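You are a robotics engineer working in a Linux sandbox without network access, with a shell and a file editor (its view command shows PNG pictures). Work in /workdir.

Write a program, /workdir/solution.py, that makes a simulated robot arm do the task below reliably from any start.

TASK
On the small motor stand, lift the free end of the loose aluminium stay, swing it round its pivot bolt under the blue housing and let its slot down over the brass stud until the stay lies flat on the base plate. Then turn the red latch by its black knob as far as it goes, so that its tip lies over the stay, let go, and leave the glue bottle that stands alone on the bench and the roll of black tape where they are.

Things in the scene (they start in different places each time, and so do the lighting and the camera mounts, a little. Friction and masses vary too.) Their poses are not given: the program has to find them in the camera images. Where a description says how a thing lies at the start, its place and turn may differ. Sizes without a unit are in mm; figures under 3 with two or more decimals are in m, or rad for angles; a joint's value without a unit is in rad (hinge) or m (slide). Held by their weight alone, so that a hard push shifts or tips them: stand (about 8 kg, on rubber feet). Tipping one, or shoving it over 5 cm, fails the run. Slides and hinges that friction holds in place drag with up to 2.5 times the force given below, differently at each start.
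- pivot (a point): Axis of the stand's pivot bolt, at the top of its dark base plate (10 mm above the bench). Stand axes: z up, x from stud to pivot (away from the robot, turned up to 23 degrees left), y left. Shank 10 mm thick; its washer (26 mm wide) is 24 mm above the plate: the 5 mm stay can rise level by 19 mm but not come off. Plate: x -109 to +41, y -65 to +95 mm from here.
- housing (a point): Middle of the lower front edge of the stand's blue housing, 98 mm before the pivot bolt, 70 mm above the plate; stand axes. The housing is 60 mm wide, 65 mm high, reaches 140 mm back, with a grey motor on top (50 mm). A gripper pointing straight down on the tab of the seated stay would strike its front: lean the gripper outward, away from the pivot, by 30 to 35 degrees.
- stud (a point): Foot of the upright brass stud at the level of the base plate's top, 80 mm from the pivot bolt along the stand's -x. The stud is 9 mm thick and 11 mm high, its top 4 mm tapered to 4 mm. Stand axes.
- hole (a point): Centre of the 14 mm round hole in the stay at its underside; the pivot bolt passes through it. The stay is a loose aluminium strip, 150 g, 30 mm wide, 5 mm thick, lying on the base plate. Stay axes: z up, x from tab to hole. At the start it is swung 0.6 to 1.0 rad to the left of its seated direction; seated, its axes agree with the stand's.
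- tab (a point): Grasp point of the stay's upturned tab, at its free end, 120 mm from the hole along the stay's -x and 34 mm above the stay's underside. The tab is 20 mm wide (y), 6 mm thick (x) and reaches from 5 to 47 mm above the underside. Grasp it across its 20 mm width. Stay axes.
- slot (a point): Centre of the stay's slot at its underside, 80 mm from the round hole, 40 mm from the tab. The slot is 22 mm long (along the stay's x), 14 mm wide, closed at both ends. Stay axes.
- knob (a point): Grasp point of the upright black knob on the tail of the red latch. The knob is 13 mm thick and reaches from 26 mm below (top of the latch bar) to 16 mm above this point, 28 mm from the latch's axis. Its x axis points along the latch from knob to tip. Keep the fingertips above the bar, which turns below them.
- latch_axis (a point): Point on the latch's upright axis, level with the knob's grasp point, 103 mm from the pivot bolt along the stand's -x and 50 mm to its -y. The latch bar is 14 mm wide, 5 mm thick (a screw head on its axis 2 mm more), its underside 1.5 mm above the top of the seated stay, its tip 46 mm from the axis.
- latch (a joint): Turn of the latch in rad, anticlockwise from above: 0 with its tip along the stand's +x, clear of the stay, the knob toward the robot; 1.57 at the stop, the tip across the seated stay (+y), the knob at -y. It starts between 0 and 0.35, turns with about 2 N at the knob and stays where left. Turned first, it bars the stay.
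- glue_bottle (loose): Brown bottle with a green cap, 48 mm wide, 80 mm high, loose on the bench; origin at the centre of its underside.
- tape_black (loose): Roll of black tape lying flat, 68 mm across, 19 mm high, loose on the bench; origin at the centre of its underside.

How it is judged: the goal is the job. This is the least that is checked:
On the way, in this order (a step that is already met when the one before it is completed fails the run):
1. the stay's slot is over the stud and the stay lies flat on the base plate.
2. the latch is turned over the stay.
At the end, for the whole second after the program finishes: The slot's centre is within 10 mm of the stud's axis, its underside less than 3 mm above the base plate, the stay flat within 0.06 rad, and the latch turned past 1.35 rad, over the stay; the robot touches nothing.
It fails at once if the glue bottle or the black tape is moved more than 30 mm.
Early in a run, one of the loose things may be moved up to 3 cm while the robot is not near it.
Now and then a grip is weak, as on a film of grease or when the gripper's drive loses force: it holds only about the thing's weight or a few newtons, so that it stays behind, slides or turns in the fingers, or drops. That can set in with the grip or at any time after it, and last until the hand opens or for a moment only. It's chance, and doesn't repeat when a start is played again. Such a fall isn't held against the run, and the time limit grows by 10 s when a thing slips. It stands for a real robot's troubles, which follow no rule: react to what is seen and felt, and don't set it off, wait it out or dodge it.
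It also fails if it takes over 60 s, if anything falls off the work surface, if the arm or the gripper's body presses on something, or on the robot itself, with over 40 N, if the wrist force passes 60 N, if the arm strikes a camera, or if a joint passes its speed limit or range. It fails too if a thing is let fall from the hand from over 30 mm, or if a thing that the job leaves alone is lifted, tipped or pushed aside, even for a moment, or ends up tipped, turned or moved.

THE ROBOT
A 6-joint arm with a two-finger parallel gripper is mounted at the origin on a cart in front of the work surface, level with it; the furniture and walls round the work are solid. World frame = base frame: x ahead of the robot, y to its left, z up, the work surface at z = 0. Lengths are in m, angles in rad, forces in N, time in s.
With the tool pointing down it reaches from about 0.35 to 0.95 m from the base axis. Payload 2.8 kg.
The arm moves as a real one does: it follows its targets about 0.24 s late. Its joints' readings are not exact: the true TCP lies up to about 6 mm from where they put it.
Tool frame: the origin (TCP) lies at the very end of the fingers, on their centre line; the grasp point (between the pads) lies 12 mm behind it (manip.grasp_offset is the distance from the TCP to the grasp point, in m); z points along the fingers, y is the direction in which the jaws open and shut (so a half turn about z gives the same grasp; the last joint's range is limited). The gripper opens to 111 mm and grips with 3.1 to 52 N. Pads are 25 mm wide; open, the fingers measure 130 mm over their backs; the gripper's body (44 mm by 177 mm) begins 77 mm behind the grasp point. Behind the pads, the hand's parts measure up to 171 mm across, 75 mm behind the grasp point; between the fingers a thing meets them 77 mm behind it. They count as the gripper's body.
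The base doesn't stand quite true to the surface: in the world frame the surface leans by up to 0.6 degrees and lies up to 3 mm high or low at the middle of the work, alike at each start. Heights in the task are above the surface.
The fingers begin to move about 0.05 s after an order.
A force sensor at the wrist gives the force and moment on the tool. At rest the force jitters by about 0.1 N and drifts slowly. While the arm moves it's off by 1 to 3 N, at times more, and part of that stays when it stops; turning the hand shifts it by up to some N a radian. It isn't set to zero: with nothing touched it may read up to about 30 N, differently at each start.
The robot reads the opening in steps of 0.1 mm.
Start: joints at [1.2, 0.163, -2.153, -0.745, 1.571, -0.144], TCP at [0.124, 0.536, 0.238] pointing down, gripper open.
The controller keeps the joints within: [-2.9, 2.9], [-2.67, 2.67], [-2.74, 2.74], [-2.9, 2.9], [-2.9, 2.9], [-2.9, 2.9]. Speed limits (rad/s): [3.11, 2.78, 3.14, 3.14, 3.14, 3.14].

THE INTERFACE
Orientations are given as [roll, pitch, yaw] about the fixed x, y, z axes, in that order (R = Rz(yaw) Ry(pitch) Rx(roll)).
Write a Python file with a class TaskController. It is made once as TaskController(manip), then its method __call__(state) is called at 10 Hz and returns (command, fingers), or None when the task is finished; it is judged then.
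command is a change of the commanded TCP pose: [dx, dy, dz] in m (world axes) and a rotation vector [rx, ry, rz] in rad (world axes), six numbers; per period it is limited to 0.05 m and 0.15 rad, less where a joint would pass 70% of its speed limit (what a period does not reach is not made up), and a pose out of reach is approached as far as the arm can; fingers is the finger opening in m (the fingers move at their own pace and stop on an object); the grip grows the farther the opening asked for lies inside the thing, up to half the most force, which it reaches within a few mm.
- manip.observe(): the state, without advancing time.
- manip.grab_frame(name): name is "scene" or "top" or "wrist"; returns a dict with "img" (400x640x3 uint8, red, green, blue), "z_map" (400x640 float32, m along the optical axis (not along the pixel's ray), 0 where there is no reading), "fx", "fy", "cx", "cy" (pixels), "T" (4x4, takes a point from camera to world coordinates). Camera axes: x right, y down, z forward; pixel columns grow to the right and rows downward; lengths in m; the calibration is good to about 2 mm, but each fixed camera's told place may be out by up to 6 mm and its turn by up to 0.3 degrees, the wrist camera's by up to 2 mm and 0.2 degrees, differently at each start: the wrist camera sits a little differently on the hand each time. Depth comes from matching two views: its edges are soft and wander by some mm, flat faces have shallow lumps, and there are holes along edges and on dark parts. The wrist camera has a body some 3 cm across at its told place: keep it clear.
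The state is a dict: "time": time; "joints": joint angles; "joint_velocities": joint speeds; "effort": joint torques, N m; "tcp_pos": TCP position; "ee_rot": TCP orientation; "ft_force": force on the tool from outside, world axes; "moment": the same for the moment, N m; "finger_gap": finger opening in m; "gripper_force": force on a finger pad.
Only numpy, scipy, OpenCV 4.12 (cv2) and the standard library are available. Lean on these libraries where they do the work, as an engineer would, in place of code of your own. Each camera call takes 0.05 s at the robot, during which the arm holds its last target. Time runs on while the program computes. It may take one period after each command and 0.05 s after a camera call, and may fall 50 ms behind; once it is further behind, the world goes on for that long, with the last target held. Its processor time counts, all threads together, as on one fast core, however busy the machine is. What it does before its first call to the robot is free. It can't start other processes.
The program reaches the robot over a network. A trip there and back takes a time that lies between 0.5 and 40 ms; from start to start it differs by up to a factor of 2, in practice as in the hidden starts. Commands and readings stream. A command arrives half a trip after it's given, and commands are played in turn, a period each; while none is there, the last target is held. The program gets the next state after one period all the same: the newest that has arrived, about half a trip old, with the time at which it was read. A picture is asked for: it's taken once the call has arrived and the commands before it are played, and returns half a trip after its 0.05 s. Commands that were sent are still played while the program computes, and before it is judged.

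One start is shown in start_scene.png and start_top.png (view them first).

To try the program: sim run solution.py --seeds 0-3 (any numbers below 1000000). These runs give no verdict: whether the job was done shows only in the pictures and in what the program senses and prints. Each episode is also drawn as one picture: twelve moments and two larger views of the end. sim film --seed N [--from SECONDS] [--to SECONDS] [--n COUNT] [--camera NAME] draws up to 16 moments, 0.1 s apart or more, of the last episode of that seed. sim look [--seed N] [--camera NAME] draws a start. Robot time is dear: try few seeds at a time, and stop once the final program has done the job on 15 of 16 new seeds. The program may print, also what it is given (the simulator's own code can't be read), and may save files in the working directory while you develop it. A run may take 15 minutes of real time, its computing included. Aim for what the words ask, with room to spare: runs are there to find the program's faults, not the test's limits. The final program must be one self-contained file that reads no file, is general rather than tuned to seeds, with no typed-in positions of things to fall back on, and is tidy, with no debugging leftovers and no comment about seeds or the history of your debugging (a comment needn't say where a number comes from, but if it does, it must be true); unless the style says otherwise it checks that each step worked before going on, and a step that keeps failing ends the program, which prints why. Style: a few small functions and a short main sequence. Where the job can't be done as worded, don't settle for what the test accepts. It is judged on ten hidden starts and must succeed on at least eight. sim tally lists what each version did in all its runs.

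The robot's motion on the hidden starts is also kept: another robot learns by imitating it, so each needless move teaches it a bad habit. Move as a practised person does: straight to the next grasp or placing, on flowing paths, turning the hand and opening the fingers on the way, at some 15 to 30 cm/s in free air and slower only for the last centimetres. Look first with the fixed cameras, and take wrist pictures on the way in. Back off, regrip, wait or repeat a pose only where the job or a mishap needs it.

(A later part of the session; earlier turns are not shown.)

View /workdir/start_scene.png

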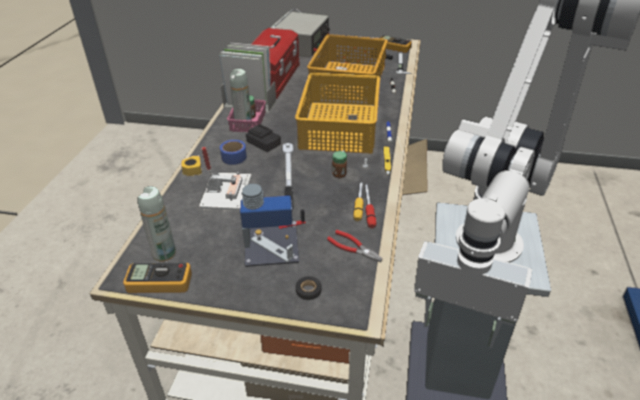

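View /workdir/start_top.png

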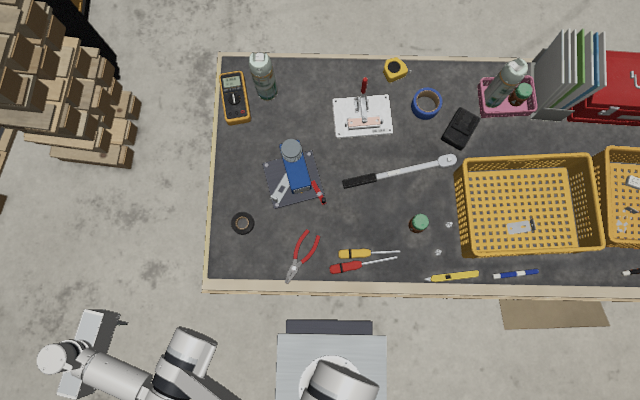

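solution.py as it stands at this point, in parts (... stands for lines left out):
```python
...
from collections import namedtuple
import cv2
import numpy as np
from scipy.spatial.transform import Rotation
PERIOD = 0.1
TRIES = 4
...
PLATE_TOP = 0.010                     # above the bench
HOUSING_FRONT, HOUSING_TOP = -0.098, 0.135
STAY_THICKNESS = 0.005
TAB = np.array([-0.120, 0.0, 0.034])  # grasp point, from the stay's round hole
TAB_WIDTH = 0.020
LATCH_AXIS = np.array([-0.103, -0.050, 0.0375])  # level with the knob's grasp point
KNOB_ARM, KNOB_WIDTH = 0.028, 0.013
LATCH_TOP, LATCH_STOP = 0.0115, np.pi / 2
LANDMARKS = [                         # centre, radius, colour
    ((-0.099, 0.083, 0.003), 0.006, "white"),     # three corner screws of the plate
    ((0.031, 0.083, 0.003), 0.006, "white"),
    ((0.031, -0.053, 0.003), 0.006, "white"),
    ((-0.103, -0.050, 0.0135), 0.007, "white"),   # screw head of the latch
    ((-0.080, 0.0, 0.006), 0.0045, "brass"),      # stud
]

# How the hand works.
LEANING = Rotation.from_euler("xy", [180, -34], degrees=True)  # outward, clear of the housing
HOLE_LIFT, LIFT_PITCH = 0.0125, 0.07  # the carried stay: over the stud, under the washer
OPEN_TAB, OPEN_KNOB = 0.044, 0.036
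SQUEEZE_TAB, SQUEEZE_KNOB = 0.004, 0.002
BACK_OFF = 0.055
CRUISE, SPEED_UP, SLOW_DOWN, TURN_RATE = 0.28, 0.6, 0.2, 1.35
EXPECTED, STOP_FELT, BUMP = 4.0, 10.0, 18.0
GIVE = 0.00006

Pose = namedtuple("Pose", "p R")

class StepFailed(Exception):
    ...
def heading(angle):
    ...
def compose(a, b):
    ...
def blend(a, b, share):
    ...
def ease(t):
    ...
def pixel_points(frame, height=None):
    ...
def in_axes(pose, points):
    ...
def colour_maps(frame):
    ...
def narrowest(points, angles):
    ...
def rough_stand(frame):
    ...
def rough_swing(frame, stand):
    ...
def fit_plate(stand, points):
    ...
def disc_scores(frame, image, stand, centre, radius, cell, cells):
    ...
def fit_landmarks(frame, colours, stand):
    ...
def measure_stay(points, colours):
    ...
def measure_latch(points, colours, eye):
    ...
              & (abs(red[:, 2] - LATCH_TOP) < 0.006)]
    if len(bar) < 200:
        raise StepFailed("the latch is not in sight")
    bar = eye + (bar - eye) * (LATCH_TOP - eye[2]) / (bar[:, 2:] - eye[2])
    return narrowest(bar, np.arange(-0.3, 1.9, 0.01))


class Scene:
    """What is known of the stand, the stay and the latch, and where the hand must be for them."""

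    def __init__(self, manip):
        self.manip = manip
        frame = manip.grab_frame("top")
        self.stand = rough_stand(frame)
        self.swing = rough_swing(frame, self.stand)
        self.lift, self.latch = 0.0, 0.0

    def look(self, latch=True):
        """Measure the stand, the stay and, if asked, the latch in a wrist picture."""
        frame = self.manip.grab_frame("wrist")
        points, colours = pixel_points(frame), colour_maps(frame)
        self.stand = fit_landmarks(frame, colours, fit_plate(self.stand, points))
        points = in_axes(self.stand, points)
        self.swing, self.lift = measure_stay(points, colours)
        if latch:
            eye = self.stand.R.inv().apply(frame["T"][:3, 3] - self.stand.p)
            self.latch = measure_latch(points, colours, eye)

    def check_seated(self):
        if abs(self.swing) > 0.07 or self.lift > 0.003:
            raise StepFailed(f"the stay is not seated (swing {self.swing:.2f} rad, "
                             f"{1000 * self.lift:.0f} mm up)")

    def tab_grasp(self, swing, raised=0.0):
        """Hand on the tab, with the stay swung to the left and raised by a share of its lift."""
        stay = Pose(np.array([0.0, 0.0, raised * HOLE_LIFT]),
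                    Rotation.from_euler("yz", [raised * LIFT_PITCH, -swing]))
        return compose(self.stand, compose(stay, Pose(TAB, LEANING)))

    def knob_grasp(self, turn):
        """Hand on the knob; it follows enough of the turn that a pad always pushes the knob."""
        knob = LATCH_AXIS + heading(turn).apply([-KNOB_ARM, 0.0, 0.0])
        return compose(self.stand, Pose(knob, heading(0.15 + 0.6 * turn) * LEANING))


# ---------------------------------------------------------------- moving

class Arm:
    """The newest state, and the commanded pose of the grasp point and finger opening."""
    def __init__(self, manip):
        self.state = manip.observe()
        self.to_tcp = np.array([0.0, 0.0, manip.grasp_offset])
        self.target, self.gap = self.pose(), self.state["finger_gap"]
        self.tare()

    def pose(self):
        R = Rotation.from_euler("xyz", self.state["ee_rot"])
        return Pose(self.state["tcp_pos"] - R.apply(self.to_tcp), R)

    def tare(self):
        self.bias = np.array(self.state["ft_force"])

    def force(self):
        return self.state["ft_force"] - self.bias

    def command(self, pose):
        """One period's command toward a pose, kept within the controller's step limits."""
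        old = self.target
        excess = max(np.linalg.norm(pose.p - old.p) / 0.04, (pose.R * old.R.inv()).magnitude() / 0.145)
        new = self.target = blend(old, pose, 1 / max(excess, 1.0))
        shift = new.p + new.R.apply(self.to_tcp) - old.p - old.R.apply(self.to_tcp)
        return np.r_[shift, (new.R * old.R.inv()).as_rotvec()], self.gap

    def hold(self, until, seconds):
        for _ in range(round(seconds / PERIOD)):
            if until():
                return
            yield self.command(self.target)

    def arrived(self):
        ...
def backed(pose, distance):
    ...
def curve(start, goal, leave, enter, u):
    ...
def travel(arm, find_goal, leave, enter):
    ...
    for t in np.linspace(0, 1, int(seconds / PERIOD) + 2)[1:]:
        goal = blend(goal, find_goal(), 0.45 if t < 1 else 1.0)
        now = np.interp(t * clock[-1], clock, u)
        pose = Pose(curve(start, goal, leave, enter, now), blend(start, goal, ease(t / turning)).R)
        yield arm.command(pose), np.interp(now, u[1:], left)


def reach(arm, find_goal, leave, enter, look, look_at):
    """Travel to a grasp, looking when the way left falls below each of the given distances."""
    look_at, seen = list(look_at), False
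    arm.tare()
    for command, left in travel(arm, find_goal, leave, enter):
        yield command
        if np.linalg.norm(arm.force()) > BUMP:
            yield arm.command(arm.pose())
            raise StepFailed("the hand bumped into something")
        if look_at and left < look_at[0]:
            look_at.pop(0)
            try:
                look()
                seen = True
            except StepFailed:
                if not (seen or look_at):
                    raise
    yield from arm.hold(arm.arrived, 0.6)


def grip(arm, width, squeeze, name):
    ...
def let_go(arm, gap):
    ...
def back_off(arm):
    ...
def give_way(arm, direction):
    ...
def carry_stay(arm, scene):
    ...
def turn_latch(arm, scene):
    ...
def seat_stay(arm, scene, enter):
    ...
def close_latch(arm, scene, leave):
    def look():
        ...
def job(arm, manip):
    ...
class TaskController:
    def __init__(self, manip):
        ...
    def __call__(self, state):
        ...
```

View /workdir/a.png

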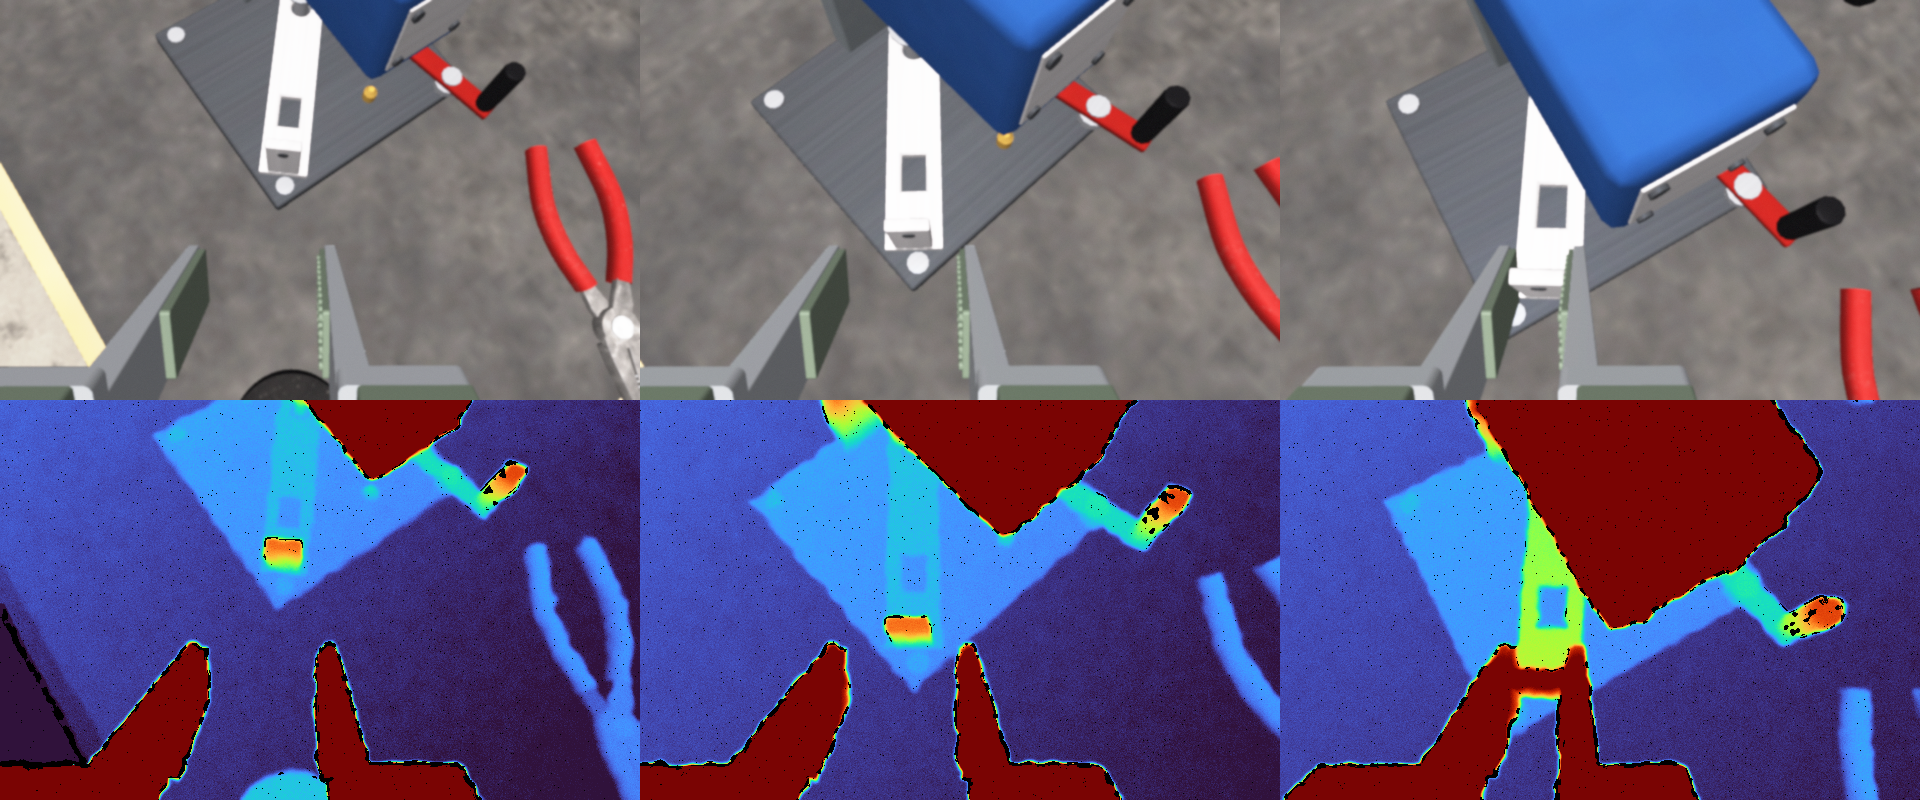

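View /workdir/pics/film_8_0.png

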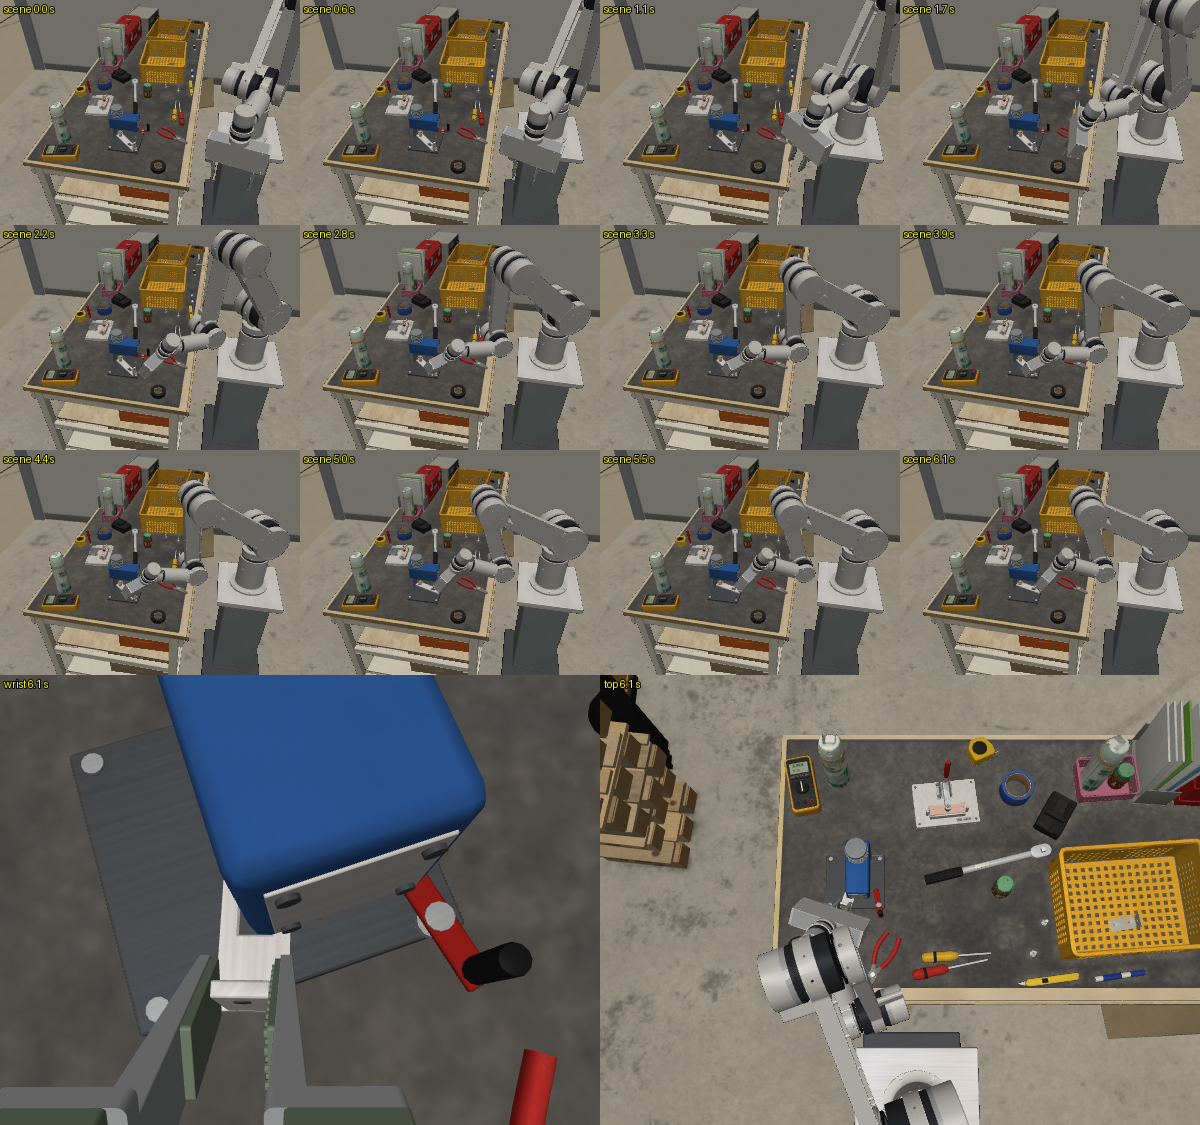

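```bash
cd /workdir; python3 - <<'E'
s=open('solution.py').read()
a=s.index('class Scene:'); b=s.index('    def tab_grasp')
s=s[:a]+'''class Scene:
    """What is known of the stand, the stay and the latch, and where the hand must be for them."""

    def __init__(self, manip):
        self.manip = manip
        frame = manip.grab_frame("top")
        self.stand = rough_stand(frame)
        self.swing = rough_swing(frame, self.stand)
        self.lift, self.latch = 0.0, 0.0

    def look(self, holding=False):
        """Measure all in a wrist picture. With the stay in hand, only the stay has to show."""
        frame = self.manip.grab_frame("wrist")
        points, colours = pixel_points(frame), colour_maps(frame)
        try:
            self.stand = fit_landmarks(frame, colours, fit_plate(self.stand, points))
        except StepFailed:
            if not holding:
                raise
        points = in_axes(self.stand, points)
        self.swing, self.lift = measure_stay(points, colours)
        if not holding:
            eye = self.stand.R.inv().apply(frame["T"][:3, 3] - self.stand.p)
            self.latch = measure_latch(points, colours, eye)

    def seated(self):
        return abs(self.swing) < 0.07 and self.lift < 0.003

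    def latched(self):
        return self.latch > LATCH_STOP - 0.07

    def __str__(self):
        return (f"stay swung {self.swing:.2f} rad and {1000 * self.lift:.1f} mm up, "
                f"latch at {self.latch:.2f} rad")

'''+s[b:]
a=s.index('def reach(')
s=s[:a]+'''def reach(arm, find_goal, leave, look, look_at):
    """Travel to a grasp, looking when the way left falls below each of the given distances."""
    look_at, seen = list(look_at), False
    enter = max(HOP, 0.3 * np.linalg.norm(find_goal().p - arm.target.p))
    arm.tare()
    for command, left in travel(arm, find_goal, leave, enter):
        yield command
        if arm.bumped():
            yield arm.stop()
            raise StepFailed("the hand bumped into something")
        arm.tare(0.1)                 # the reading drifts as the hand turns
        if look_at and left < look_at[0]:
            look_at.pop(0)
            try:
                look()
                seen = True
            except StepFailed:
                if not (seen or look_at):
                    raise


def grip(arm, width, squeeze, name):
    """Close the fingers while the arm settles."""
    arm.tare()
    arm.gap = width - squeeze
    yield from arm.hold(lambda: arm.state["gripper_force"] > 2.5 and arm.arrived(), 0.8)
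    if abs(arm.state["finger_gap"] - width) > 0.004 or arm.state["gripper_force"] < 0.1:
        raise StepFailed(f"the fingers missed the {name}")


def let_go(arm):
    arm.gap = max(arm.gap, OPEN_KNOB)
    yield from arm.hold(lambda: arm.state["finger_gap"] > TAB_WIDTH + 0.003, 0.8)


def give_way(arm, direction):
    """A small step with the part of the force along a direction that is more than expected."""
    push = arm.force() @ direction
    return direction * np.sign(push) * min(GIVE * max(abs(push) - EXPECTED, 0.0), 0.001)


# ---------------------------------------------------------------- the job

def swing_stay(arm, scene):
    """Lift the gripped stay and swing it over the stud; see that it is up before it gets there."""
    first, slack, checked = scene.swing, np.zeros(3), False
    rise, seconds = 0.6, 0.7 + 1.2 * abs(first)
    delay = 0.2 if first > 0.55 else rise
    for t in np.arange(PERIOD, delay + seconds + PERIOD / 2, PERIOD):
        swing = first * (1 - ease((t - delay) / seconds))
        pose = scene.tab_grasp(swing, ease(t / rise))
        slack += give_way(arm, (scene.stand.R * heading(-swing)).apply([1.0, 0.0, 0.0]))
        yield arm.command(Pose(pose.p + slack, pose.R))
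        if arm.bumped():
            yield arm.stop()
            raise StepFailed("the stay caught on something")
        if not checked and t > rise + 0.25 and swing < 0.36:
            checked = True
            if scene.carried_height() < 0.7 * LIFT:
                yield arm.stop()
                raise StepFailed("the stay slipped in the fingers")


def lower_stay(arm, scene):
    """Line the slot up with the stud and let the stay down by the height it is seen to have."""
    before = scene.tab_grasp(0.0, 1.0)
    slack = (arm.target.p - before.p) * [1, 1, 0]
    scene.look(holding=True)
    drop = min(scene.lift / (0.8 * LIFT), 1.0)
    for t in np.linspace(0, 1, 11)[1:]:
        share = drop * ease((t - 0.1) / 0.9)
        pose = scene.tab_grasp(0.0, 1 - share)
        shift = (before.p - scene.tab_grasp(0.0, 1.0).p) * (1 - ease(t / 0.3))
        slack += sum(give_way(arm, axis) for axis in scene.stand.R.apply(np.eye(3)[:2]))
        yield arm.command(Pose(pose.p + shift + slack, pose.R))
        if arm.bumped():
            yield arm.stop()
            return
    yield from arm.hold(lambda: arm.arrived() or arm.bumped(), 0.5)


def turn_latch(arm, scene):
    """Take the gripped knob round its arc, then on slowly until the stop is felt."""
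    first, near = scene.latch, max(scene.latch, LATCH_STOP - 0.05)
    slack = np.zeros(3)
    arc = first + (near - first) * ease(np.linspace(0, 1, 5 + int(6 * (near - first)))[1:])
    for turn in np.r_[arc, np.arange(near + 0.03, LATCH_STOP + 0.3, 0.03)]:
        pose, bar = scene.knob_grasp(turn), scene.stand.R * heading(turn)
        slack += give_way(arm, bar.apply([1.0, 0.0, 0.0]))
        yield arm.command(Pose(pose.p + slack, pose.R))
        drag = arm.force() @ bar.apply([0.0, 1.0, 0.0])
        if drag > (STOP_FELT if turn > near else BUMP):
            break
    yield arm.stop()


def seat_stay(arm, scene):
    arm.gap = OPEN_TAB
    yield from reach(arm, lambda: scene.tab_grasp(scene.swing, scene.lift / LIFT),
                     0.0, scene.look, (0.085, 0.030))
    yield from grip(arm, TAB_WIDTH, SQUEEZE_TAB, "tab")
    yield from swing_stay(arm, scene)
    yield from lower_stay(arm, scene)
    yield from let_go(arm)


def close_latch(arm, scene, leave):
    def look():
        scene.look()
        if not scene.seated():
            raise StepFailed("the stay is not seated")

    arm.gap = OPEN_KNOB
    yield from reach(arm, lambda: scene.knob_grasp(scene.latch), leave, look, (0.045,))
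    yield from grip(arm, KNOB_WIDTH, SQUEEZE_KNOB, "knob")
    yield from turn_latch(arm, scene)


def withdraw(arm, scene):
    """Let go, draw back along the fingers and look; draw back farther if too little shows."""
    yield from let_go(arm)
    for last in (False, True):
        goal = backed(arm.target, BACK_OFF)
        for command, _ in travel(arm, lambda: goal, 0.0, 0.0):
            yield command
        try:
            return scene.look()
        except StepFailed:
            if last:
                raise


def job(arm, manip):
    scene = Scene(manip)
    for _ in range(TRIES):
        try:
            from_tab = not scene.seated()
            if from_tab:
                yield from seat_stay(arm, scene)
            yield from close_latch(arm, scene, HOP if from_tab else 0.0)
            trouble = "the latch is not at its stop over the seated stay"
        except StepFailed as failure:
            trouble = failure
        yield from withdraw(arm, scene)
        if scene.seated() and scene.latched():
            print(f"Done: {scene}.")
            return
        print(f"At {arm.state['time']:.1f} s {trouble}: {scene}.")
        if not scene.seated() and scene.latch > 0.6:
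            raise StepFailed("the latch bars the stay")
    raise StepFailed(f"no success in {TRIES} tries")


'''+s[s.index('class TaskController'):]
s=s.replace('''    def tare(self):
        self.bias = np.array(self.state["ft_force"])
''','''    def tare(self, share=1.0):
        self.bias = self.bias + share * self.force()
''').replace("        self.tare()\n\n    def pose","        self.bias = np.array(self.state[\"ft_force\"])\n\n    def pose")
s=s.replace('''    def hold(self''','''    def stop(self):
        """Command the pose that the arm has reached, which takes the load off it."""
        return self.command(self.pose())

    def bumped(self):
        return np.linalg.norm(self.force()) > BUMP

    def hold(self''')
s=s.replace('''    def seated(self)''','''    def carried_height(self):
        frame = self.manip.grab_frame("wrist")
        return measure_stay(in_axes(self.stand, pixel_points(frame)), colour_maps(frame))[1]

    def seated(self)''')
s=s.replace("BACK_OFF = 0.055","BACK_OFF, HOP = 0.060, 0.070\nLIFT = HOLE_LIFT + 0.100 * LIFT_PITCH").replace("SQUEEZE_KNOB = 0.004, 0.002","SQUEEZE_KNOB = 0.003, 0.0015")
open('solution.py','w').write(s)
E
cat >> devtail.py <<'E'
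_ch=Scene.carried_height
def _c(self):
    h=_ch(self); LOG.append('   LOOK carried %.1f'%(h*1e3)); return h
Scene.carried_height=_c
E
rm d/log_* d/fr_*; cat solution.py devtail.py > dev.py && sim run dev.py --seeds 0 && tail -n +22 d/log_*
```

```text
seed 0: ran (21.52 s)
  peaks (forces smoothed over 0.04 s; joint_speed as a share of its limit): {'wrist_N': 52.42, 'joint_speed': 0.31}
  printed:
    At 10.4 s the latch is not at its stop over the seated stay: stay swung 0.01 rad and -0.1 mm up, latch at 0.30 rad.
    At 13.7 s the latch is not at its stop over the seated stay: stay swung 0.02 rad and -0.2 mm up, latch at 0.50 rad.
    At 17.0 s the latch is not at its stop over the seated stay: stay swung 0.01 rad and -0.2 mm up, latch at 0.73 rad.
    At 20.1 s the latch is not at its stop over the seated stay: stay swung 0.01 rad and -0.3 mm up, latch at 0.91 rad.
    Giving up: no success in 4 tries
    log 627_152
       LOOK stud [546.9 156.1  14.6] rot [  4. -18.   0.] swing 0.710 lift 0.5 latch 0.19
       LOOK stud [546.9 156.2  14.6] rot [  7. -18.  -2.] swing 0.715 lift -0.1 latch 0.19
       LOOK carried 21.9
       LOOK stud [546.9 156.2  14.6] rot [  7. -18.  -2.] swing 0.057 lift 20.2 latch 0.19
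       LOOK stud [546.9 153.8  15.4] rot [  4. -10.  -4.] swing 0.016 lift -0.1 latch 0.19
       LOOK stud [547.3 152.9  15.4] rot [ 2. -8. -6.] swing 0.011 lift -0.1 latch 0.30
       LOOK stud [547.4 152.6  15.5] rot [ 1. -7.  0.] swing 0.017 lift -0.2 latch 0.29
       LOOK stud [547.4 152.2  15.2] rot [-1. -6. -2.] swing 0.015 lift -0.2 latch 0.50
       LOOK stud [547.4 152.8  15.1] rot [-2. -6. -4.] swing 0.016 lift -0.2 latch 0.50
       LOOK stud [547.3 152.4  15. ] rot [-0. -6. -6.] swing 0.013 lift -0.2 latch 0.73
       LOOK stud [547.4 152.1  15.1] rot [-3. -4.  0.] swing 0.013 lift -0.2 latch 0.73
       LOOK stud [547.9 152.2  15. ] rot [-1. -6. -2.] swing 0.012 lift -0.3 latch 0.91
seed 0 drawn, picture: /workdir/pics/film_9_0.png
1 run
 2.17 cmd -126.3  122.9   87.9 | act -176.8  160.3  125.6 | F    0.2   -2.2    0.5 | gap 44.0 0.0N seat_stay/reach
   LOOK stud [546.9 156.1  14.6] rot [  4. -18.   0.] swing 0.710 lift 0.5 latch 0.19
 2.27 cmd -122.6  107.4   76.6 | act -165.4  142.4  112.1 | F    0.2   -1.8    1.5 | gap 44.0 0.0N seat_stay/reach
 2.44 cmd -115.3   99.9   69.1 | act -144.0  125.1   95.2 | F    0.6   -1.9   -0.2 | gap 44.0 0.0N seat_stay/reach
 2.54 cmd -108.8   93.8   61.6 | act -135.3  118.7   89.8 | F   -0.8   -2.2    1.2 | gap 44.0 0.0N seat_stay/reach
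 2.64 cmd -103.4   88.9   54.6 | act -127.4  111.8   84.3 | F    0.4   -2.2    1.0 | gap 44.0 0.0N seat_stay/reach
   LOOK stud [546.9 156.2  14.6] rot [  7. -18.  -2.] swing 0.715 lift -0.1 latch 0.19
 2.74 cmd  -99.0   85.4   47.9 | act -120.7  104.6   76.4 | F    0.2   -1.3    0.1 | gap 44.0 0.0N seat_stay/reach
 2.92 cmd  -95.5   82.7   42.5 | act -110.6   93.4   63.1 | F    0.6   -1.9    0.4 | gap 44.0 0.0N seat_stay/reach
 3.02 cmd  -93.1   80.7   38.3 | act -105.8   89.8   58.4 | F   -0.4   -2.5    1.1 | gap 44.0 0.0N seat_stay/reach
 3.12 cmd  -91.5   79.4   35.6 | act -101.1   87.5   53.5 | F    0.3   -1.3    0.5 | gap 44.0 0.0N seat_stay/reach
 3.22 cmd  -90.6   78.7   33.8 | act  -97.6   84.8   47.5 | F   -0.2   -1.7    1.0 | gap 44.0 0.0N seat_stay/reach
 3.32 cmd  -90.6   78.7   33.8 | act  -95.0   82.4   42.0 | F    0.0    0.0    0.0 | gap 44.0 0.0N grip/hold
 3.42 cmd  -90.6   78.7   33.8 | act  -93.1   80.8   38.2 | F   -0.8    0.5    0.2 | gap 43.1 0.0N grip/hold
 3.52 cmd  -90.6   78.7   33.8 | act  -91.8   79.8   36.1 | F   -0.4    1.0    0.0 | gap 33.6 0.0N grip/hold
 3.62 cmd  -90.6   78.7   33.8 | act  -91.0   79.4   35.4 | F   -0.6   -0.1    0.0 | gap 21.8 0.0N grip/hold
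 3.72 cmd  -90.5   78.6   35.5 | act  -90.6   79.3   35.3 | F   -0.8    0.8    0.5 | gap 19.6 26.0N seat_stay/swing_stay
 3.82 cmd  -90.1   78.3   39.4 | act  -90.3   79.3   35.3 | F   -0.7    0.9    1.6 | gap 19.6 26.0N seat_stay/swing_stay
 3.92 cmd  -90.3   77.1   44.4 | act  -90.2   79.3   35.2 | F   -1.6    1.6    6.4 | gap 19.6 26.0N seat_stay/swing_stay
 4.02 cmd  -91.6   74.5   49.4 | act  -89.9   79.2   35.3 | F   -1.4    0.1    3.7 | gap 19.6 26.0N seat_stay/swing_stay
 4.12 cmd  -93.9   70.8   53.3 | act  -88.9   79.7   36.5 | F    0.3    0.3   -0.5 | gap 19.6 26.0N seat_stay/swing_stay
 4.22 cmd  -97.0   66.1   54.8 | act  -89.0   78.7   41.5 | F    0.3    0.4   -1.5 | gap 19.6 26.0N seat_stay/swing_stay
 4.32 cmd -100.5   60.5   54.8 | act  -90.5   76.1   47.0 | F   -0.1    1.0   -1.3 | gap 19.6 26.0N seat_stay/swing_stay
 4.42 cmd -104.1   54.0   54.8 | act  -92.2   72.8   51.1 | F   -0.5    1.2   -1.4 | gap 19.6 26.0N seat_stay/swing_stay
 4.52 cmd -107.5   47.0   54.8 | act  -93.6   69.2   56.2 | F   -1.5    0.7   -1.9 | gap 19.6 26.0N seat_stay/swing_stay
 4.62 cmd -110.5   39.5   54.8 | act  -96.0   64.6   59.3 | F   -4.1    0.6   -1.8 | gap 19.6 26.0N seat_stay/swing_stay
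   LOOK carried 21.9
 4.72 cmd -113.0   31.9   54.8 | act  -99.5   58.7   59.1 | F   -5.2    0.8   -0.7 | gap 19.6 26.0N seat_stay/swing_stay
 4.89 cmd -114.8   24.4   54.8 | act -105.4   47.0   57.2 | F   -2.7    1.3   -1.2 | gap 19.6 26.0N seat_stay/swing_stay
 4.99 cmd -116.1   17.5   54.8 | act -107.4   42.0   57.4 | F   -2.0    0.8   -1.7 | gap 19.6 26.0N seat_stay/swing_stay
 5.09 cmd -116.9   11.3   54.8 | act -109.3   36.2   58.1 | F   -4.2    1.2   -2.4 | gap 19.6 26.0N seat_stay/swing_stay
 5.19 cmd -117.3    6.2   54.8 | act -111.2   29.5   57.8 | F   -5.3   -0.0   -1.1 | gap 19.6 26.0N seat_stay/swing_stay
 5.29 cmd -117.5    2.4   54.8 | act -112.8   22.5   57.4 | F   -4.3    0.9   -1.3 | gap 19.6 26.0N seat_stay/swing_stay
 5.39 cmd -117.5    0.4   54.8 | act -113.9   16.0   57.1 | F   -4.3    1.8   -1.6 | gap 19.6 26.0N seat_stay/swing_stay
 5.49 cmd -117.5    0.0   54.8 | act -114.5   10.4   57.1 | F   -3.6    1.1   -1.3 | gap 19.6 26.0N seat_stay/swing_stay
   LOOK stud [546.9 156.2  14.6] rot [  7. -18.  -2.] swing 0.057 lift 20.2 latch 0.19
 5.59 cmd -117.5    0.0   54.8 | act -114.9    5.9   57.1 | F   -3.6    1.9   -1.6 | gap 19.6 26.0N seat_stay/lower_stay
 5.77 cmd -117.6    0.0   54.1 | act -115.3    1.7   57.6 | F   -1.5    1.7   -1.8 | gap 19.6 26.0N seat_stay/lower_stay
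 5.87 cmd -117.9    0.0   52.2 | act -115.9    1.1   57.1 | F    0.0    1.9   -1.5 | gap 19.6 26.0N seat_stay/lower_stay
 5.97 cmd -118.3    0.0   49.4 | act -116.4    0.9   56.5 | F    0.7    2.0   -1.3 | gap 19.6 26.0N seat_stay/lower_stay
 6.07 cmd -118.7    0.0   46.2 | act -117.1    0.8   55.6 | F    0.7    3.0   -1.4 | gap 19.6 26.0N seat_stay/lower_stay
 6.17 cmd -119.2    0.0   42.7 | act -118.7    0.5   53.6 | F    0.6    2.6   -1.2 | gap 19.6 26.0N seat_stay/lower_stay
 6.27 cmd -119.6    0.0   39.4 | act -120.0    0.3   50.7 | F    0.6    1.8   -1.6 | gap 19.6 26.0N seat_stay/lower_stay
 6.37 cmd -119.9    0.0   36.6 | act -119.6    0.2   47.5 | F    0.5    2.5   -1.5 | gap 19.6 26.0N seat_stay/lower_stay
 6.47 cmd -120.1    0.0   34.7 | act -119.3   -0.6   44.1 | F   -0.0    2.4   -1.3 | gap 19.6 26.0N seat_stay/lower_stay
 6.57 cmd -120.2    0.0   34.0 | act -119.3   -1.3   40.9 | F   -0.1    2.2   -1.7 | gap 19.6 26.0N seat_stay/lower_stay
 6.67 cmd -120.2    0.0   34.0 | act -119.3   -1.9   38.2 | F    0.7    2.8   -0.8 | gap 19.6 26.0N lower_stay/hold
 6.77 cmd -120.2    0.0   34.0 | act -119.4   -1.9   36.4 | F   -0.6    2.0    5.0 | gap 19.6 26.0N lower_stay/hold
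 6.87 cmd -120.2    0.0   34.0 | act -119.4   -1.2   36.3 | F   -0.2    1.6    7.6 | gap 19.6 26.0N let_go/hold
 6.97 cmd -120.2    0.0   34.0 | act -119.4   -0.7   36.0 | F    0.1    2.4   -0.6 | gap 20.6 0.0N let_go/hold
 7.07 cmd -122.5   -0.0   37.4 | act -119.7   -0.4   35.2 | F    0.0    0.0    0.0 | gap 30.1 0.0N close_latch/reach
 7.17 cmd -128.0   -0.9   45.4 | act -119.9   -0.1   34.7 | F    0.2    0.3    0.4 | gap 35.3 0.0N close_latch/reach
 7.27 cmd -136.7   -4.5   57.7 | act -119.9    0.0   35.1 | F    0.2    0.4   -0.1 | gap 36.0 0.0N close_latch/reach
 7.37 cmd -146.5  -13.5   70.9 | act -121.3    0.5   36.8 | F    1.0    0.1    0.0 | gap 36.0 0.0N close_latch/reach
 7.47 cmd -153.2  -26.9   78.6 | act -128.4    1.7   41.0 | F    0.2    0.8   -0.7 | gap 36.0 0.0N close_latch/reach
 7.57 cmd -154.3  -41.6   77.5 | act -135.7   -0.5   51.4 | F    0.4    0.6   -0.6 | gap 36.0 0.0N close_latch/reach
 7.67 cmd -150.3  -51.0   69.5 | act -142.7   -7.3   62.9 | F   -0.6    0.7   -0.2 | gap 36.0 0.0N close_latch/reach
   LOOK stud [546.9 153.8  15.4] rot [  4. -10.  -4.] swing 0.016 lift -0.1 latch 0.19
 7.77 cmd -145.2  -53.8   59.6 | act -148.4  -15.6   70.2 | F   -0.4    0.6    0.4 | gap 36.0 0.0N close_latch/reach
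 7.95 cmd -140.3  -55.6   52.1 | act -149.3  -35.9   73.6 | F   -0.4   -0.1    0.7 | gap 36.0 0.0N close_latch/reach
 8.05 cmd -136.3  -55.9   46.1 | act -149.2  -42.1   69.9 | F    0.3    0.5   -0.3 | gap 36.0 0.0N close_latch/reach
 8.15 cmd -133.3  -55.7   41.7 | act -147.6  -46.5   66.7 | F   -0.6   -0.3    0.3 | gap 36.0 0.0N close_latch/reach
 8.25 cmd -131.4  -55.4   38.8 | act -143.5  -49.5   61.1 | F    0.1   -0.3    0.3 | gap 36.0 0.0N close_latch/reach
 8.35 cmd -130.5  -55.3   37.5 | act -139.1  -51.9   53.7 | F   -0.2   -0.5    0.3 | gap 36.0 0.0N close_latch/reach
 8.45 cmd -130.5  -55.3   37.5 | act -135.7  -53.4   47.5 | F    0.0    0.0    0.0 | gap 36.0 0.0N grip/hold
 8.55 cmd -130.5  -55.3   37.5 | act -133.4  -54.1   43.0 | F    0.5    0.1   -0.4 | gap 35.1 0.0N grip/hold
 8.65 cmd -130.5  -55.3   37.5 | act -131.9  -54.4   40.5 | F    0.3   -0.6   -0.5 | gap 25.6 0.0N grip/hold
 8.75 cmd -130.3  -56.1   37.5 | act -131.0  -54.8   39.5 | F   -2.7   -7.2    2.8 | gap 14.7 3.3N close_latch/turn_latch
 8.85 cmd -130.0  -58.5   37.5 | act -130.6  -55.2   39.5 | F   -8.4   -4.8    4.9 | gap 12.4 26.0N close_latch/turn_latch
 8.95 cmd -129.3  -62.1   37.5 | act -130.6  -55.2   39.4 | F  -13.0   -4.8   10.5 | gap 12.4 26.0N close_latch/turn_latch
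 9.05 cmd -128.0  -66.5   37.5 | act -130.3  -55.3   39.3 | F  -25.3   -5.5   20.5 | gap 12.4 26.0N close_latch/turn_latch
 9.15 cmd -129.4  -57.1   38.6 | act -129.7  -55.4   38.8 | F  -32.4    0.4   35.2 | gap 12.4 26.0N close_latch/turn_latch
 9.25 cmd -129.4  -57.1   38.6 | act -129.2  -56.9   38.4 | F  -33.8    3.6   41.4 | gap 12.4 26.0N let_go/hold
 9.35 cmd -129.4  -57.1   38.6 | act -128.0  -59.9   38.5 | F   -1.0    4.6    4.2 | gap 13.3 2.4N let_go/hold
 9.45 cmd -129.4  -57.1   38.6 | act -128.3  -62.4   37.0 | F    0.2    0.0    0.2 | gap 22.9 0.0N let_go/hold
 9.55 cmd -131.0  -57.7   41.1 | act -128.9  -60.8   37.3 | F    0.3    0.2   -0.3 | gap 33.4 0.0N job/withdraw
 9.65 cmd -135.7  -59.4   48.5 | act -129.2  -58.8   37.7 | F    0.3   -0.3   -0.1 | gap 35.6 0.0N job/withdraw
 9.75 cmd -142.4  -61.9   58.8 | act -129.4  -57.8   38.8 | F    0.2   -0.2   -0.3 | gap 36.0 0.0N job/withdraw
 9.85 cmd -148.1  -64.1   67.7 | act -129.8  -57.7   40.7 | F    1.0    0.2    0.2 | gap 36.0 0.0N job/withdraw
 9.95 cmd -152.8  -65.8   75.0 | act -135.3  -57.3   44.0 | F    0.1    0.4   -1.0 | gap 36.0 0.0N job/withdraw
10.05 cmd -156.5  -67.2   80.7 | act -141.1  -58.0   52.2 | F    0.1    1.4   -0.6 | gap 36.0 0.0N job/withdraw
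10.15 cmd -159.1  -68.2   84.8 | act -145.6  -60.4   62.4 | F    0.5    1.1   -0.5 | gap 36.0 0.0N job/withdraw
10.25 cmd -160.7  -68.8   87.2 | act -149.7  -63.2   71.0 | F   -0.5    0.5   -0.0 | gap 36.0 0.0N job/withdraw
10.35 cmd -161.2  -69.0   88.1 | act -153.6  -65.4   77.4 | F    0.1   -0.3   -0.3 | gap 36.0 0.0N job/withdraw
   LOOK stud [547.3 152.9  15.4] rot [ 2. -8. -6.] swing 0.011 lift -0.1 latch 0.30
10.45 cmd -160.7  -68.4   86.1 | act -157.0  -66.3   81.6 | F    0.0    0.0    0.0 | gap 36.0 0.0N close_latch/reach
10.63 cmd -156.2  -67.1   79.0 | act -159.6  -67.6   86.8 | F    0.5   -0.9    0.5 | gap 36.0 0.0N close_latch/reach
10.73 cmd -149.6  -65.0   68.7 | act -159.9  -67.8   87.6 | F    0.4   -0.6    0.5 | gap 36.0 0.0N close_latch/reach
   LOOK stud [547.4 152.6  15.5] rot [ 1. -7.  0.] swing 0.017 lift -0.2 latch 0.29
10.83 cmd -144.2  -62.6   59.5 | act -160.3  -67.2   87.5 | F   -0.3   -0.4    0.4 | gap 36.0 0.0N close_latch/reach
11.02 cmd -139.3  -61.0   52.0 | act -152.0  -68.1   80.5 | F    0.5   -0.8    0.4 | gap 36.0 0.0N close_latch/reach
11.12 cmd -135.4  -59.8   46.1 | act -148.9  -66.3   73.1 | F   -0.6   -1.0   -0.0 | gap 36.0 0.0N close_latch/reach
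11.22 cmd -132.5  -58.9   41.7 | act -145.1  -64.0   64.9 | F   -0.6    0.1   -0.7 | gap 36.0 0.0N close_latch/reach
11.32 cmd -130.7  -58.3   38.9 | act -140.9  -61.9   57.3 | F   -0.0   -0.7    0.1 | gap 36.0 0.0N close_latch/reach
11.42 cmd -129.8  -58.0   37.5 | act -137.0  -60.2   50.9 | F    0.3   -0.8   -0.6 | gap 36.0 0.0N close_latch/reach
11.52 cmd -129.8  -58.0   37.5 | act -133.8  -59.0   46.0 | F    0.0    0.0    0.0 | gap 36.0 0.0N grip/hold
11.62 cmd -129.8  -58.0   37.5 | act -131.5  -58.3   42.4 | F   -0.2   -0.0    0.6 | gap 35.1 0.0N grip/hold
11.72 cmd -129.8  -58.0   37.5 | act -130.2  -57.9   40.2 | F    0.4   -0.2    0.5 | gap 25.6 0.0N grip/hold
11.82 cmd -129.8  -58.0   37.5 | act -129.4  -57.7   39.3 | F    0.2   -0.1    0.3 | gap 14.5 0.0N grip/hold
11.92 cmd -129.8  -58.8   37.5 | act -129.1  -58.1   39.1 | F   -6.7   -2.8    6.0 | gap 12.4 26.0N close_latch/turn_latch
12.02 cmd -129.3  -61.0   37.5 | act -129.0  -58.1   39.1 | F   -9.1   -3.1    7.1 | gap 12.4 26.0N close_latch/turn_latch
12.12 cmd -128.2  -64.2   37.5 | act -129.0  -58.1   39.0 | F  -10.0   -3.6   10.4 | gap 12.4 26.0N close_latch/turn_latch
12.22 cmd -126.7  -68.2   37.5 | act -129.0  -57.8   38.8 | F  -18.1  -17.0   24.9 | gap 12.4 26.0N close_latch/turn_latch
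12.32 cmd -124.4  -72.2   37.5 | act -128.4  -57.3   38.4 | F  -32.1  -13.6   39.6 | gap 12.4 26.0N close_latch/turn_latch
12.42 cmd -126.8  -61.2   37.6 | act -127.6  -57.5   37.6 | F  -30.6   -2.0   39.7 | gap 12.4 26.0N close_latch/turn_latch
12.52 cmd -126.8  -61.2   37.6 | act -126.4  -59.8   37.3 | F  -29.8    0.3   35.9 | gap 12.4 26.0N let_go/hold
12.62 cmd -126.8  -61.2   37.6 | act -124.5  -62.6   37.9 | F   -4.2    2.3    1.9 | gap 13.3 1.8N let_go/hold
12.72 cmd -126.8  -61.2   37.6 | act -125.3  -63.7   36.2 | F   -0.1    0.4   -0.1 | gap 22.9 0.0N let_go/hold
12.82 cmd -128.3  -62.0   40.1 | act -126.1  -62.3   36.6 | F   -0.1    0.7    0.4 | gap 33.4 0.0N job/withdraw
12.92 cmd -132.7  -64.4   47.4 | act -126.4  -61.3   36.4 | F   -0.2    0.2    0.3 | gap 35.6 0.0N job/withdraw
13.02 cmd -138.9  -67.7   57.8 | act -126.2  -61.2   37.6 | F    0.3    0.1    0.3 | gap 36.0 0.0N job/withdraw
13.12 cmd -144.3  -70.6   66.7 | act -126.6  -61.2   39.2 | F    0.1    0.8    0.5 | gap 36.0 0.0N job/withdraw
13.22 cmd -148.7  -73.0   74.0 | act -131.8  -60.9   42.8 | F   -0.2    0.7    0.0 | gap 36.0 0.0N job/withdraw
13.32 cmd -152.1  -74.8   79.7 | act -136.6  -63.3   51.8 | F   -0.4    0.4    0.5 | gap 36.0 0.0N job/withdraw
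13.42 cmd -154.5  -76.1   83.8 | act -140.6  -67.1   62.1 | F   -0.1    1.3    0.7 | gap 36.0 0.0N job/withdraw
13.52 cmd -156.0  -76.9   86.3 | act -144.6  -70.5   70.6 | F   -0.7    1.3    0.7 | gap 36.0 0.0N job/withdraw
13.62 cmd -156.5  -77.2   87.2 | act -148.3  -73.0   76.9 | F   -0.5    0.5   -0.1 | gap 36.0 0.0N job/withdraw
   LOOK stud [547.4 152.2  15.2] rot [-1. -6. -2.] swing 0.015 lift -0.2 latch 0.50
13.72 cmd -156.1  -77.1   85.6 | act -151.2  -74.7   81.5 | F    0.0    0.0    0.0 | gap 36.0 0.0N close_latch/reach
13.90 cmd -152.1  -75.2   78.5 | act -154.3  -76.3   86.2 | F   -0.4    0.0    0.6 | gap 36.0 0.0N close_latch/reach
14.00 cmd -146.1  -72.3   68.2 | act -154.7  -76.5   86.9 | F   -0.3    0.1    0.5 | gap 36.0 0.0N close_latch/reach
   LOOK stud [547.4 152.8  15.1] rot [-2. -6. -4.] swing 0.016 lift -0.2 latch 0.50
14.10 cmd -140.6  -70.2   59.3 | act -154.5  -77.3   87.1 | F   -0.7    0.2    0.7 | gap 36.0 0.0N close_latch/reach
14.28 cmd -136.2  -67.8   51.8 | act -147.5  -77.3   80.1 | F    0.4   -0.5    0.1 | gap 36.0 0.0N close_latch/reach
14.38 cmd -132.7  -66.0   46.0 | act -144.9  -74.8   72.6 | F    0.2   -1.1    0.4 | gap 36.0 0.0N close_latch/reach
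14.48 cmd -130.1  -64.7   41.6 | act -141.3  -71.9   64.7 | F   -0.0   -0.0    0.5 | gap 36.0 0.0N close_latch/reach
14.58 cmd -128.4  -63.9   38.9 | act -137.5  -69.1   57.3 | F    0.5   -0.1   -0.6 | gap 36.0 0.0N close_latch/reach
14.68 cmd -127.6  -63.4   37.5 | act -134.0  -66.8   50.8 | F    0.0    0.1   -0.1 | gap 36.0 0.0N close_latch/reach
14.78 cmd -127.6  -63.4   37.5 | act -131.2  -65.1   45.8 | F    0.0    0.0    0.0 | gap 36.0 0.0N grip/hold
14.88 cmd -127.6  -63.4   37.5 | act -129.1  -64.0   42.3 | F   -0.1   -0.7   -0.7 | gap 35.1 0.0N grip/hold
14.98 cmd -127.6  -63.4   37.5 | act -127.8  -63.5   40.3 | F   -0.4    0.0   -0.6 | gap 25.6 0.0N grip/hold
15.08 cmd -127.6  -63.4   37.5 | act -127.1  -63.2   39.4 | F   -0.5   -0.0   -0.1 | gap 14.5 0.0N grip/hold
15.18 cmd -127.4  -64.3   37.5 | act -126.6  -63.8   39.2 | F   -7.2   -5.6    7.3 | gap 12.4 26.0N close_latch/turn_latch
15.28 cmd -126.6  -66.3   37.5 | act -126.6  -63.8   39.2 | F   -9.0   -6.1    8.5 | gap 12.4 26.0N close_latch/turn_latch
15.38 cmd -125.0  -69.2   37.5 | act -126.6  -63.8   39.1 | F  -10.1   -7.2   12.4 | gap 12.4 26.0N close_latch/turn_latch
15.48 cmd -122.9  -72.7   37.5 | act -126.6  -63.6   38.7 | F  -17.7  -22.3   34.2 | gap 12.4 25.9N close_latch/turn_latch
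15.58 cmd -120.0  -76.0   37.5 | act -125.8  -63.0   37.8 | F  -26.1  -16.1   37.3 | gap 12.4 26.0N close_latch/turn_latch
15.68 cmd -123.6  -66.0   37.0 | act -124.5  -63.2   36.9 | F  -31.6   -9.2   39.5 | gap 12.4 26.0N close_latch/turn_latch
15.78 cmd -123.6  -66.0   37.0 | act -122.5  -65.8   36.7 | F  -25.9   -6.6   32.2 | gap 12.4 26.0N let_go/hold
15.88 cmd -123.6  -66.0   37.0 | act -120.3  -67.9   37.7 | F   -2.1    2.6   -1.4 | gap 13.3 1.5N let_go/hold
15.98 cmd -123.6  -66.0   37.0 | act -121.0  -68.5   37.0 | F   -0.3    0.5   -0.2 | gap 22.8 0.0N let_go/hold
16.08 cmd -125.0  -67.0   39.6 | act -122.8  -67.0   36.1 | F   -0.0    0.4   -0.5 | gap 33.4 0.0N job/withdraw
16.18 cmd -129.1  -69.8   46.9 | act -123.9  -66.0   35.4 | F   -0.4    0.1   -0.5 | gap 35.6 0.0N job/withdraw
16.28 cmd -134.8  -73.8   57.3 | act -123.6  -65.9   36.7 | F   -0.6    0.1   -0.3 | gap 36.0 0.0N job/withdraw
16.38 cmd -139.8  -77.3   66.2 | act -123.6  -65.9   38.1 | F   -0.4   -0.1   -0.7 | gap 36.0 0.0N job/withdraw
16.48 cmd -143.9  -80.1   73.6 | act -127.9  -66.1   42.3 | F    0.0    0.8   -1.3 | gap 36.0 0.0N job/withdraw
16.58 cmd -147.1  -82.3   79.3 | act -132.3  -69.3   51.6 | F   -0.8    0.4   -0.8 | gap 36.0 0.0N job/withdraw
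16.68 cmd -149.4  -83.9   83.4 | act -136.0  -73.7   62.0 | F   -1.2    0.3   -0.1 | gap 36.0 0.0N job/withdraw
16.78 cmd -150.7  -84.9   85.9 | act -139.7  -77.6   70.4 | F   -0.5    0.2   -0.4 | gap 36.0 0.0N job/withdraw
16.88 cmd -151.2  -85.2   86.7 | act -143.3  -80.4   76.6 | F    0.3   -0.3    0.1 | gap 36.0 0.0N job/withdraw
   LOOK stud [547.3 152.4  15. ] rot [-0. -6. -6.] swing 0.013 lift -0.2 latch 0.73
16.98 cmd -150.5  -85.3   85.6 | act -145.9  -82.0   81.4 | F    0.0    0.0    0.0 | gap 36.0 0.0N close_latch/reach
17.17 cmd -146.7  -83.3   78.4 | act -148.8  -83.8   86.0 | F   -0.3    0.2    0.0 | gap 36.0 0.0N close_latch/reach
17.27 cmd -141.0  -79.8   68.2 | act -149.3  -84.2   86.7 | F   -0.3    0.0   -0.4 | gap 36.0 0.0N close_latch/reach
   LOOK stud [547.4 152.1  15.1] rot [-3. -4.  0.] swing 0.013 lift -0.2 latch 0.73
17.37 cmd -136.4  -76.4   59.0 | act -150.0  -83.9   86.3 | F   -0.3   -0.0   -0.2 | gap 36.0 0.0N close_latch/reach
17.54 cmd -132.1  -73.8   51.7 | act -144.0  -84.1   78.5 | F   -0.0    0.4   -0.9 | gap 36.0 0.0N close_latch/reach
17.64 cmd -128.7  -71.8   45.9 | act -141.1  -81.6   71.3 | F    0.2    0.3   -0.7 | gap 36.0 0.0N close_latch/reach
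17.74 cmd -126.2  -70.2   41.6 | act -137.0  -78.5   65.1 | F   -0.9    0.0    0.1 | gap 36.0 0.0N close_latch/reach
17.84 cmd -124.7  -69.2   38.8 | act -133.1  -75.4   58.0 | F    0.2    0.4    0.0 | gap 36.0 0.0N close_latch/reach
17.94 cmd -123.9  -68.7   37.5 | act -129.8  -72.8   51.3 | F    0.1    0.3    0.5 | gap 36.0 0.0N close_latch/reach
18.04 cmd -123.9  -68.7   37.5 | act -127.1  -70.8   46.1 | F    0.0    0.0    0.0 | gap 36.0 0.0N grip/hold
18.14 cmd -123.9  -68.7   37.5 | act -125.2  -69.5   42.5 | F   -0.7   -0.1   -0.4 | gap 35.1 0.0N grip/hold
18.24 cmd -123.9  -68.7   37.5 | act -124.0  -68.8   40.4 | F   -1.0   -0.6   -0.7 | gap 25.6 0.0N grip/hold
18.34 cmd -123.9  -68.7   37.5 | act -123.3  -68.5   39.4 | F   -0.4   -0.7   -0.4 | gap 14.5 0.0N grip/hold
18.44 cmd -123.4  -69.5   37.5 | act -123.0  -68.5   39.2 | F   -6.7   -3.5    5.7 | gap 12.4 26.0N close_latch/turn_latch
18.54 cmd -121.7  -71.5   37.5 | act -123.0  -68.5   39.2 | F   -9.0   -4.0    7.4 | gap 12.4 26.0N close_latch/turn_latch
18.64 cmd -119.2  -74.0   37.5 | act -123.0  -68.5   38.9 | F  -11.2   -7.1   19.0 | gap 12.4 26.0N close_latch/turn_latch
18.74 cmd -116.1  -76.9   37.5 | act -122.9  -68.2   38.4 | F  -17.7  -22.2   40.3 | gap 12.4 26.0N close_latch/turn_latch
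18.84 cmd -121.1  -69.0   36.9 | act -121.9  -67.8   36.8 | F  -27.5  -15.9   38.2 | gap 12.4 26.0N close_latch/turn_latch
18.94 cmd -121.1  -69.0   36.9 | act -119.2  -69.2   36.0 | F  -25.2  -13.2   32.1 | gap 12.4 26.0N let_go/hold
19.04 cmd -121.1  -69.0   36.9 | act -117.0  -70.6   37.3 | F   -1.7    1.6    0.6 | gap 13.3 1.6N let_go/hold
19.14 cmd -121.1  -69.0   36.9 | act -117.5  -71.0   37.6 | F   -0.7   -0.1    0.1 | gap 22.8 0.0N let_go/hold
19.24 cmd -122.4  -70.0   39.4 | act -119.4  -69.8   36.0 | F   -1.2    0.5   -0.2 | gap 33.4 0.0N job/withdraw
19.34 cmd -126.3  -73.1   46.8 | act -120.5  -68.9   35.2 | F   -1.0    0.0   -1.1 | gap 35.6 0.0N job/withdraw
19.44 cmd -131.8  -77.5   57.2 | act -120.1  -69.0   36.6 | F   -0.6    0.1   -0.5 | gap 36.0 0.0N job/withdraw
19.54 cmd -136.5  -81.3   66.1 | act -121.6  -68.8   37.5 | F    0.1    0.2   -0.4 | gap 36.0 0.0N job/withdraw
19.64 cmd -140.4  -84.3   73.5 | act -126.1  -69.1   41.8 | F   -0.7    1.1   -0.7 | gap 36.0 0.0N job/withdraw
19.74 cmd -143.4  -86.7   79.2 | act -129.7  -72.8   51.5 | F   -1.1    0.3   -0.4 | gap 36.0 0.0N job/withdraw
19.84 cmd -145.5  -88.5   83.3 | act -132.9  -77.6   62.1 | F   -1.2   -0.3   -0.9 | gap 36.0 0.0N job/withdraw
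19.94 cmd -146.9  -89.5   85.8 | act -136.2  -81.7   70.9 | F   -0.9   -0.2   -0.2 | gap 36.0 0.0N job/withdraw
20.04 cmd -147.3  -89.9   86.7 | act -139.4  -84.8   77.7 | F   -1.0    0.2   -0.1 | gap 36.0 0.0N job/withdraw
   LOOK stud [547.9 152.2  15. ] rot [-1. -6. -2.] swing 0.012 lift -0.3 latch 0.91
20.14 cmd -147.4  -89.8   87.1 | act -142.0  -87.0   83.2 | F   -0.4   -0.2   -0.3 | gap 36.0 0.0N job
```

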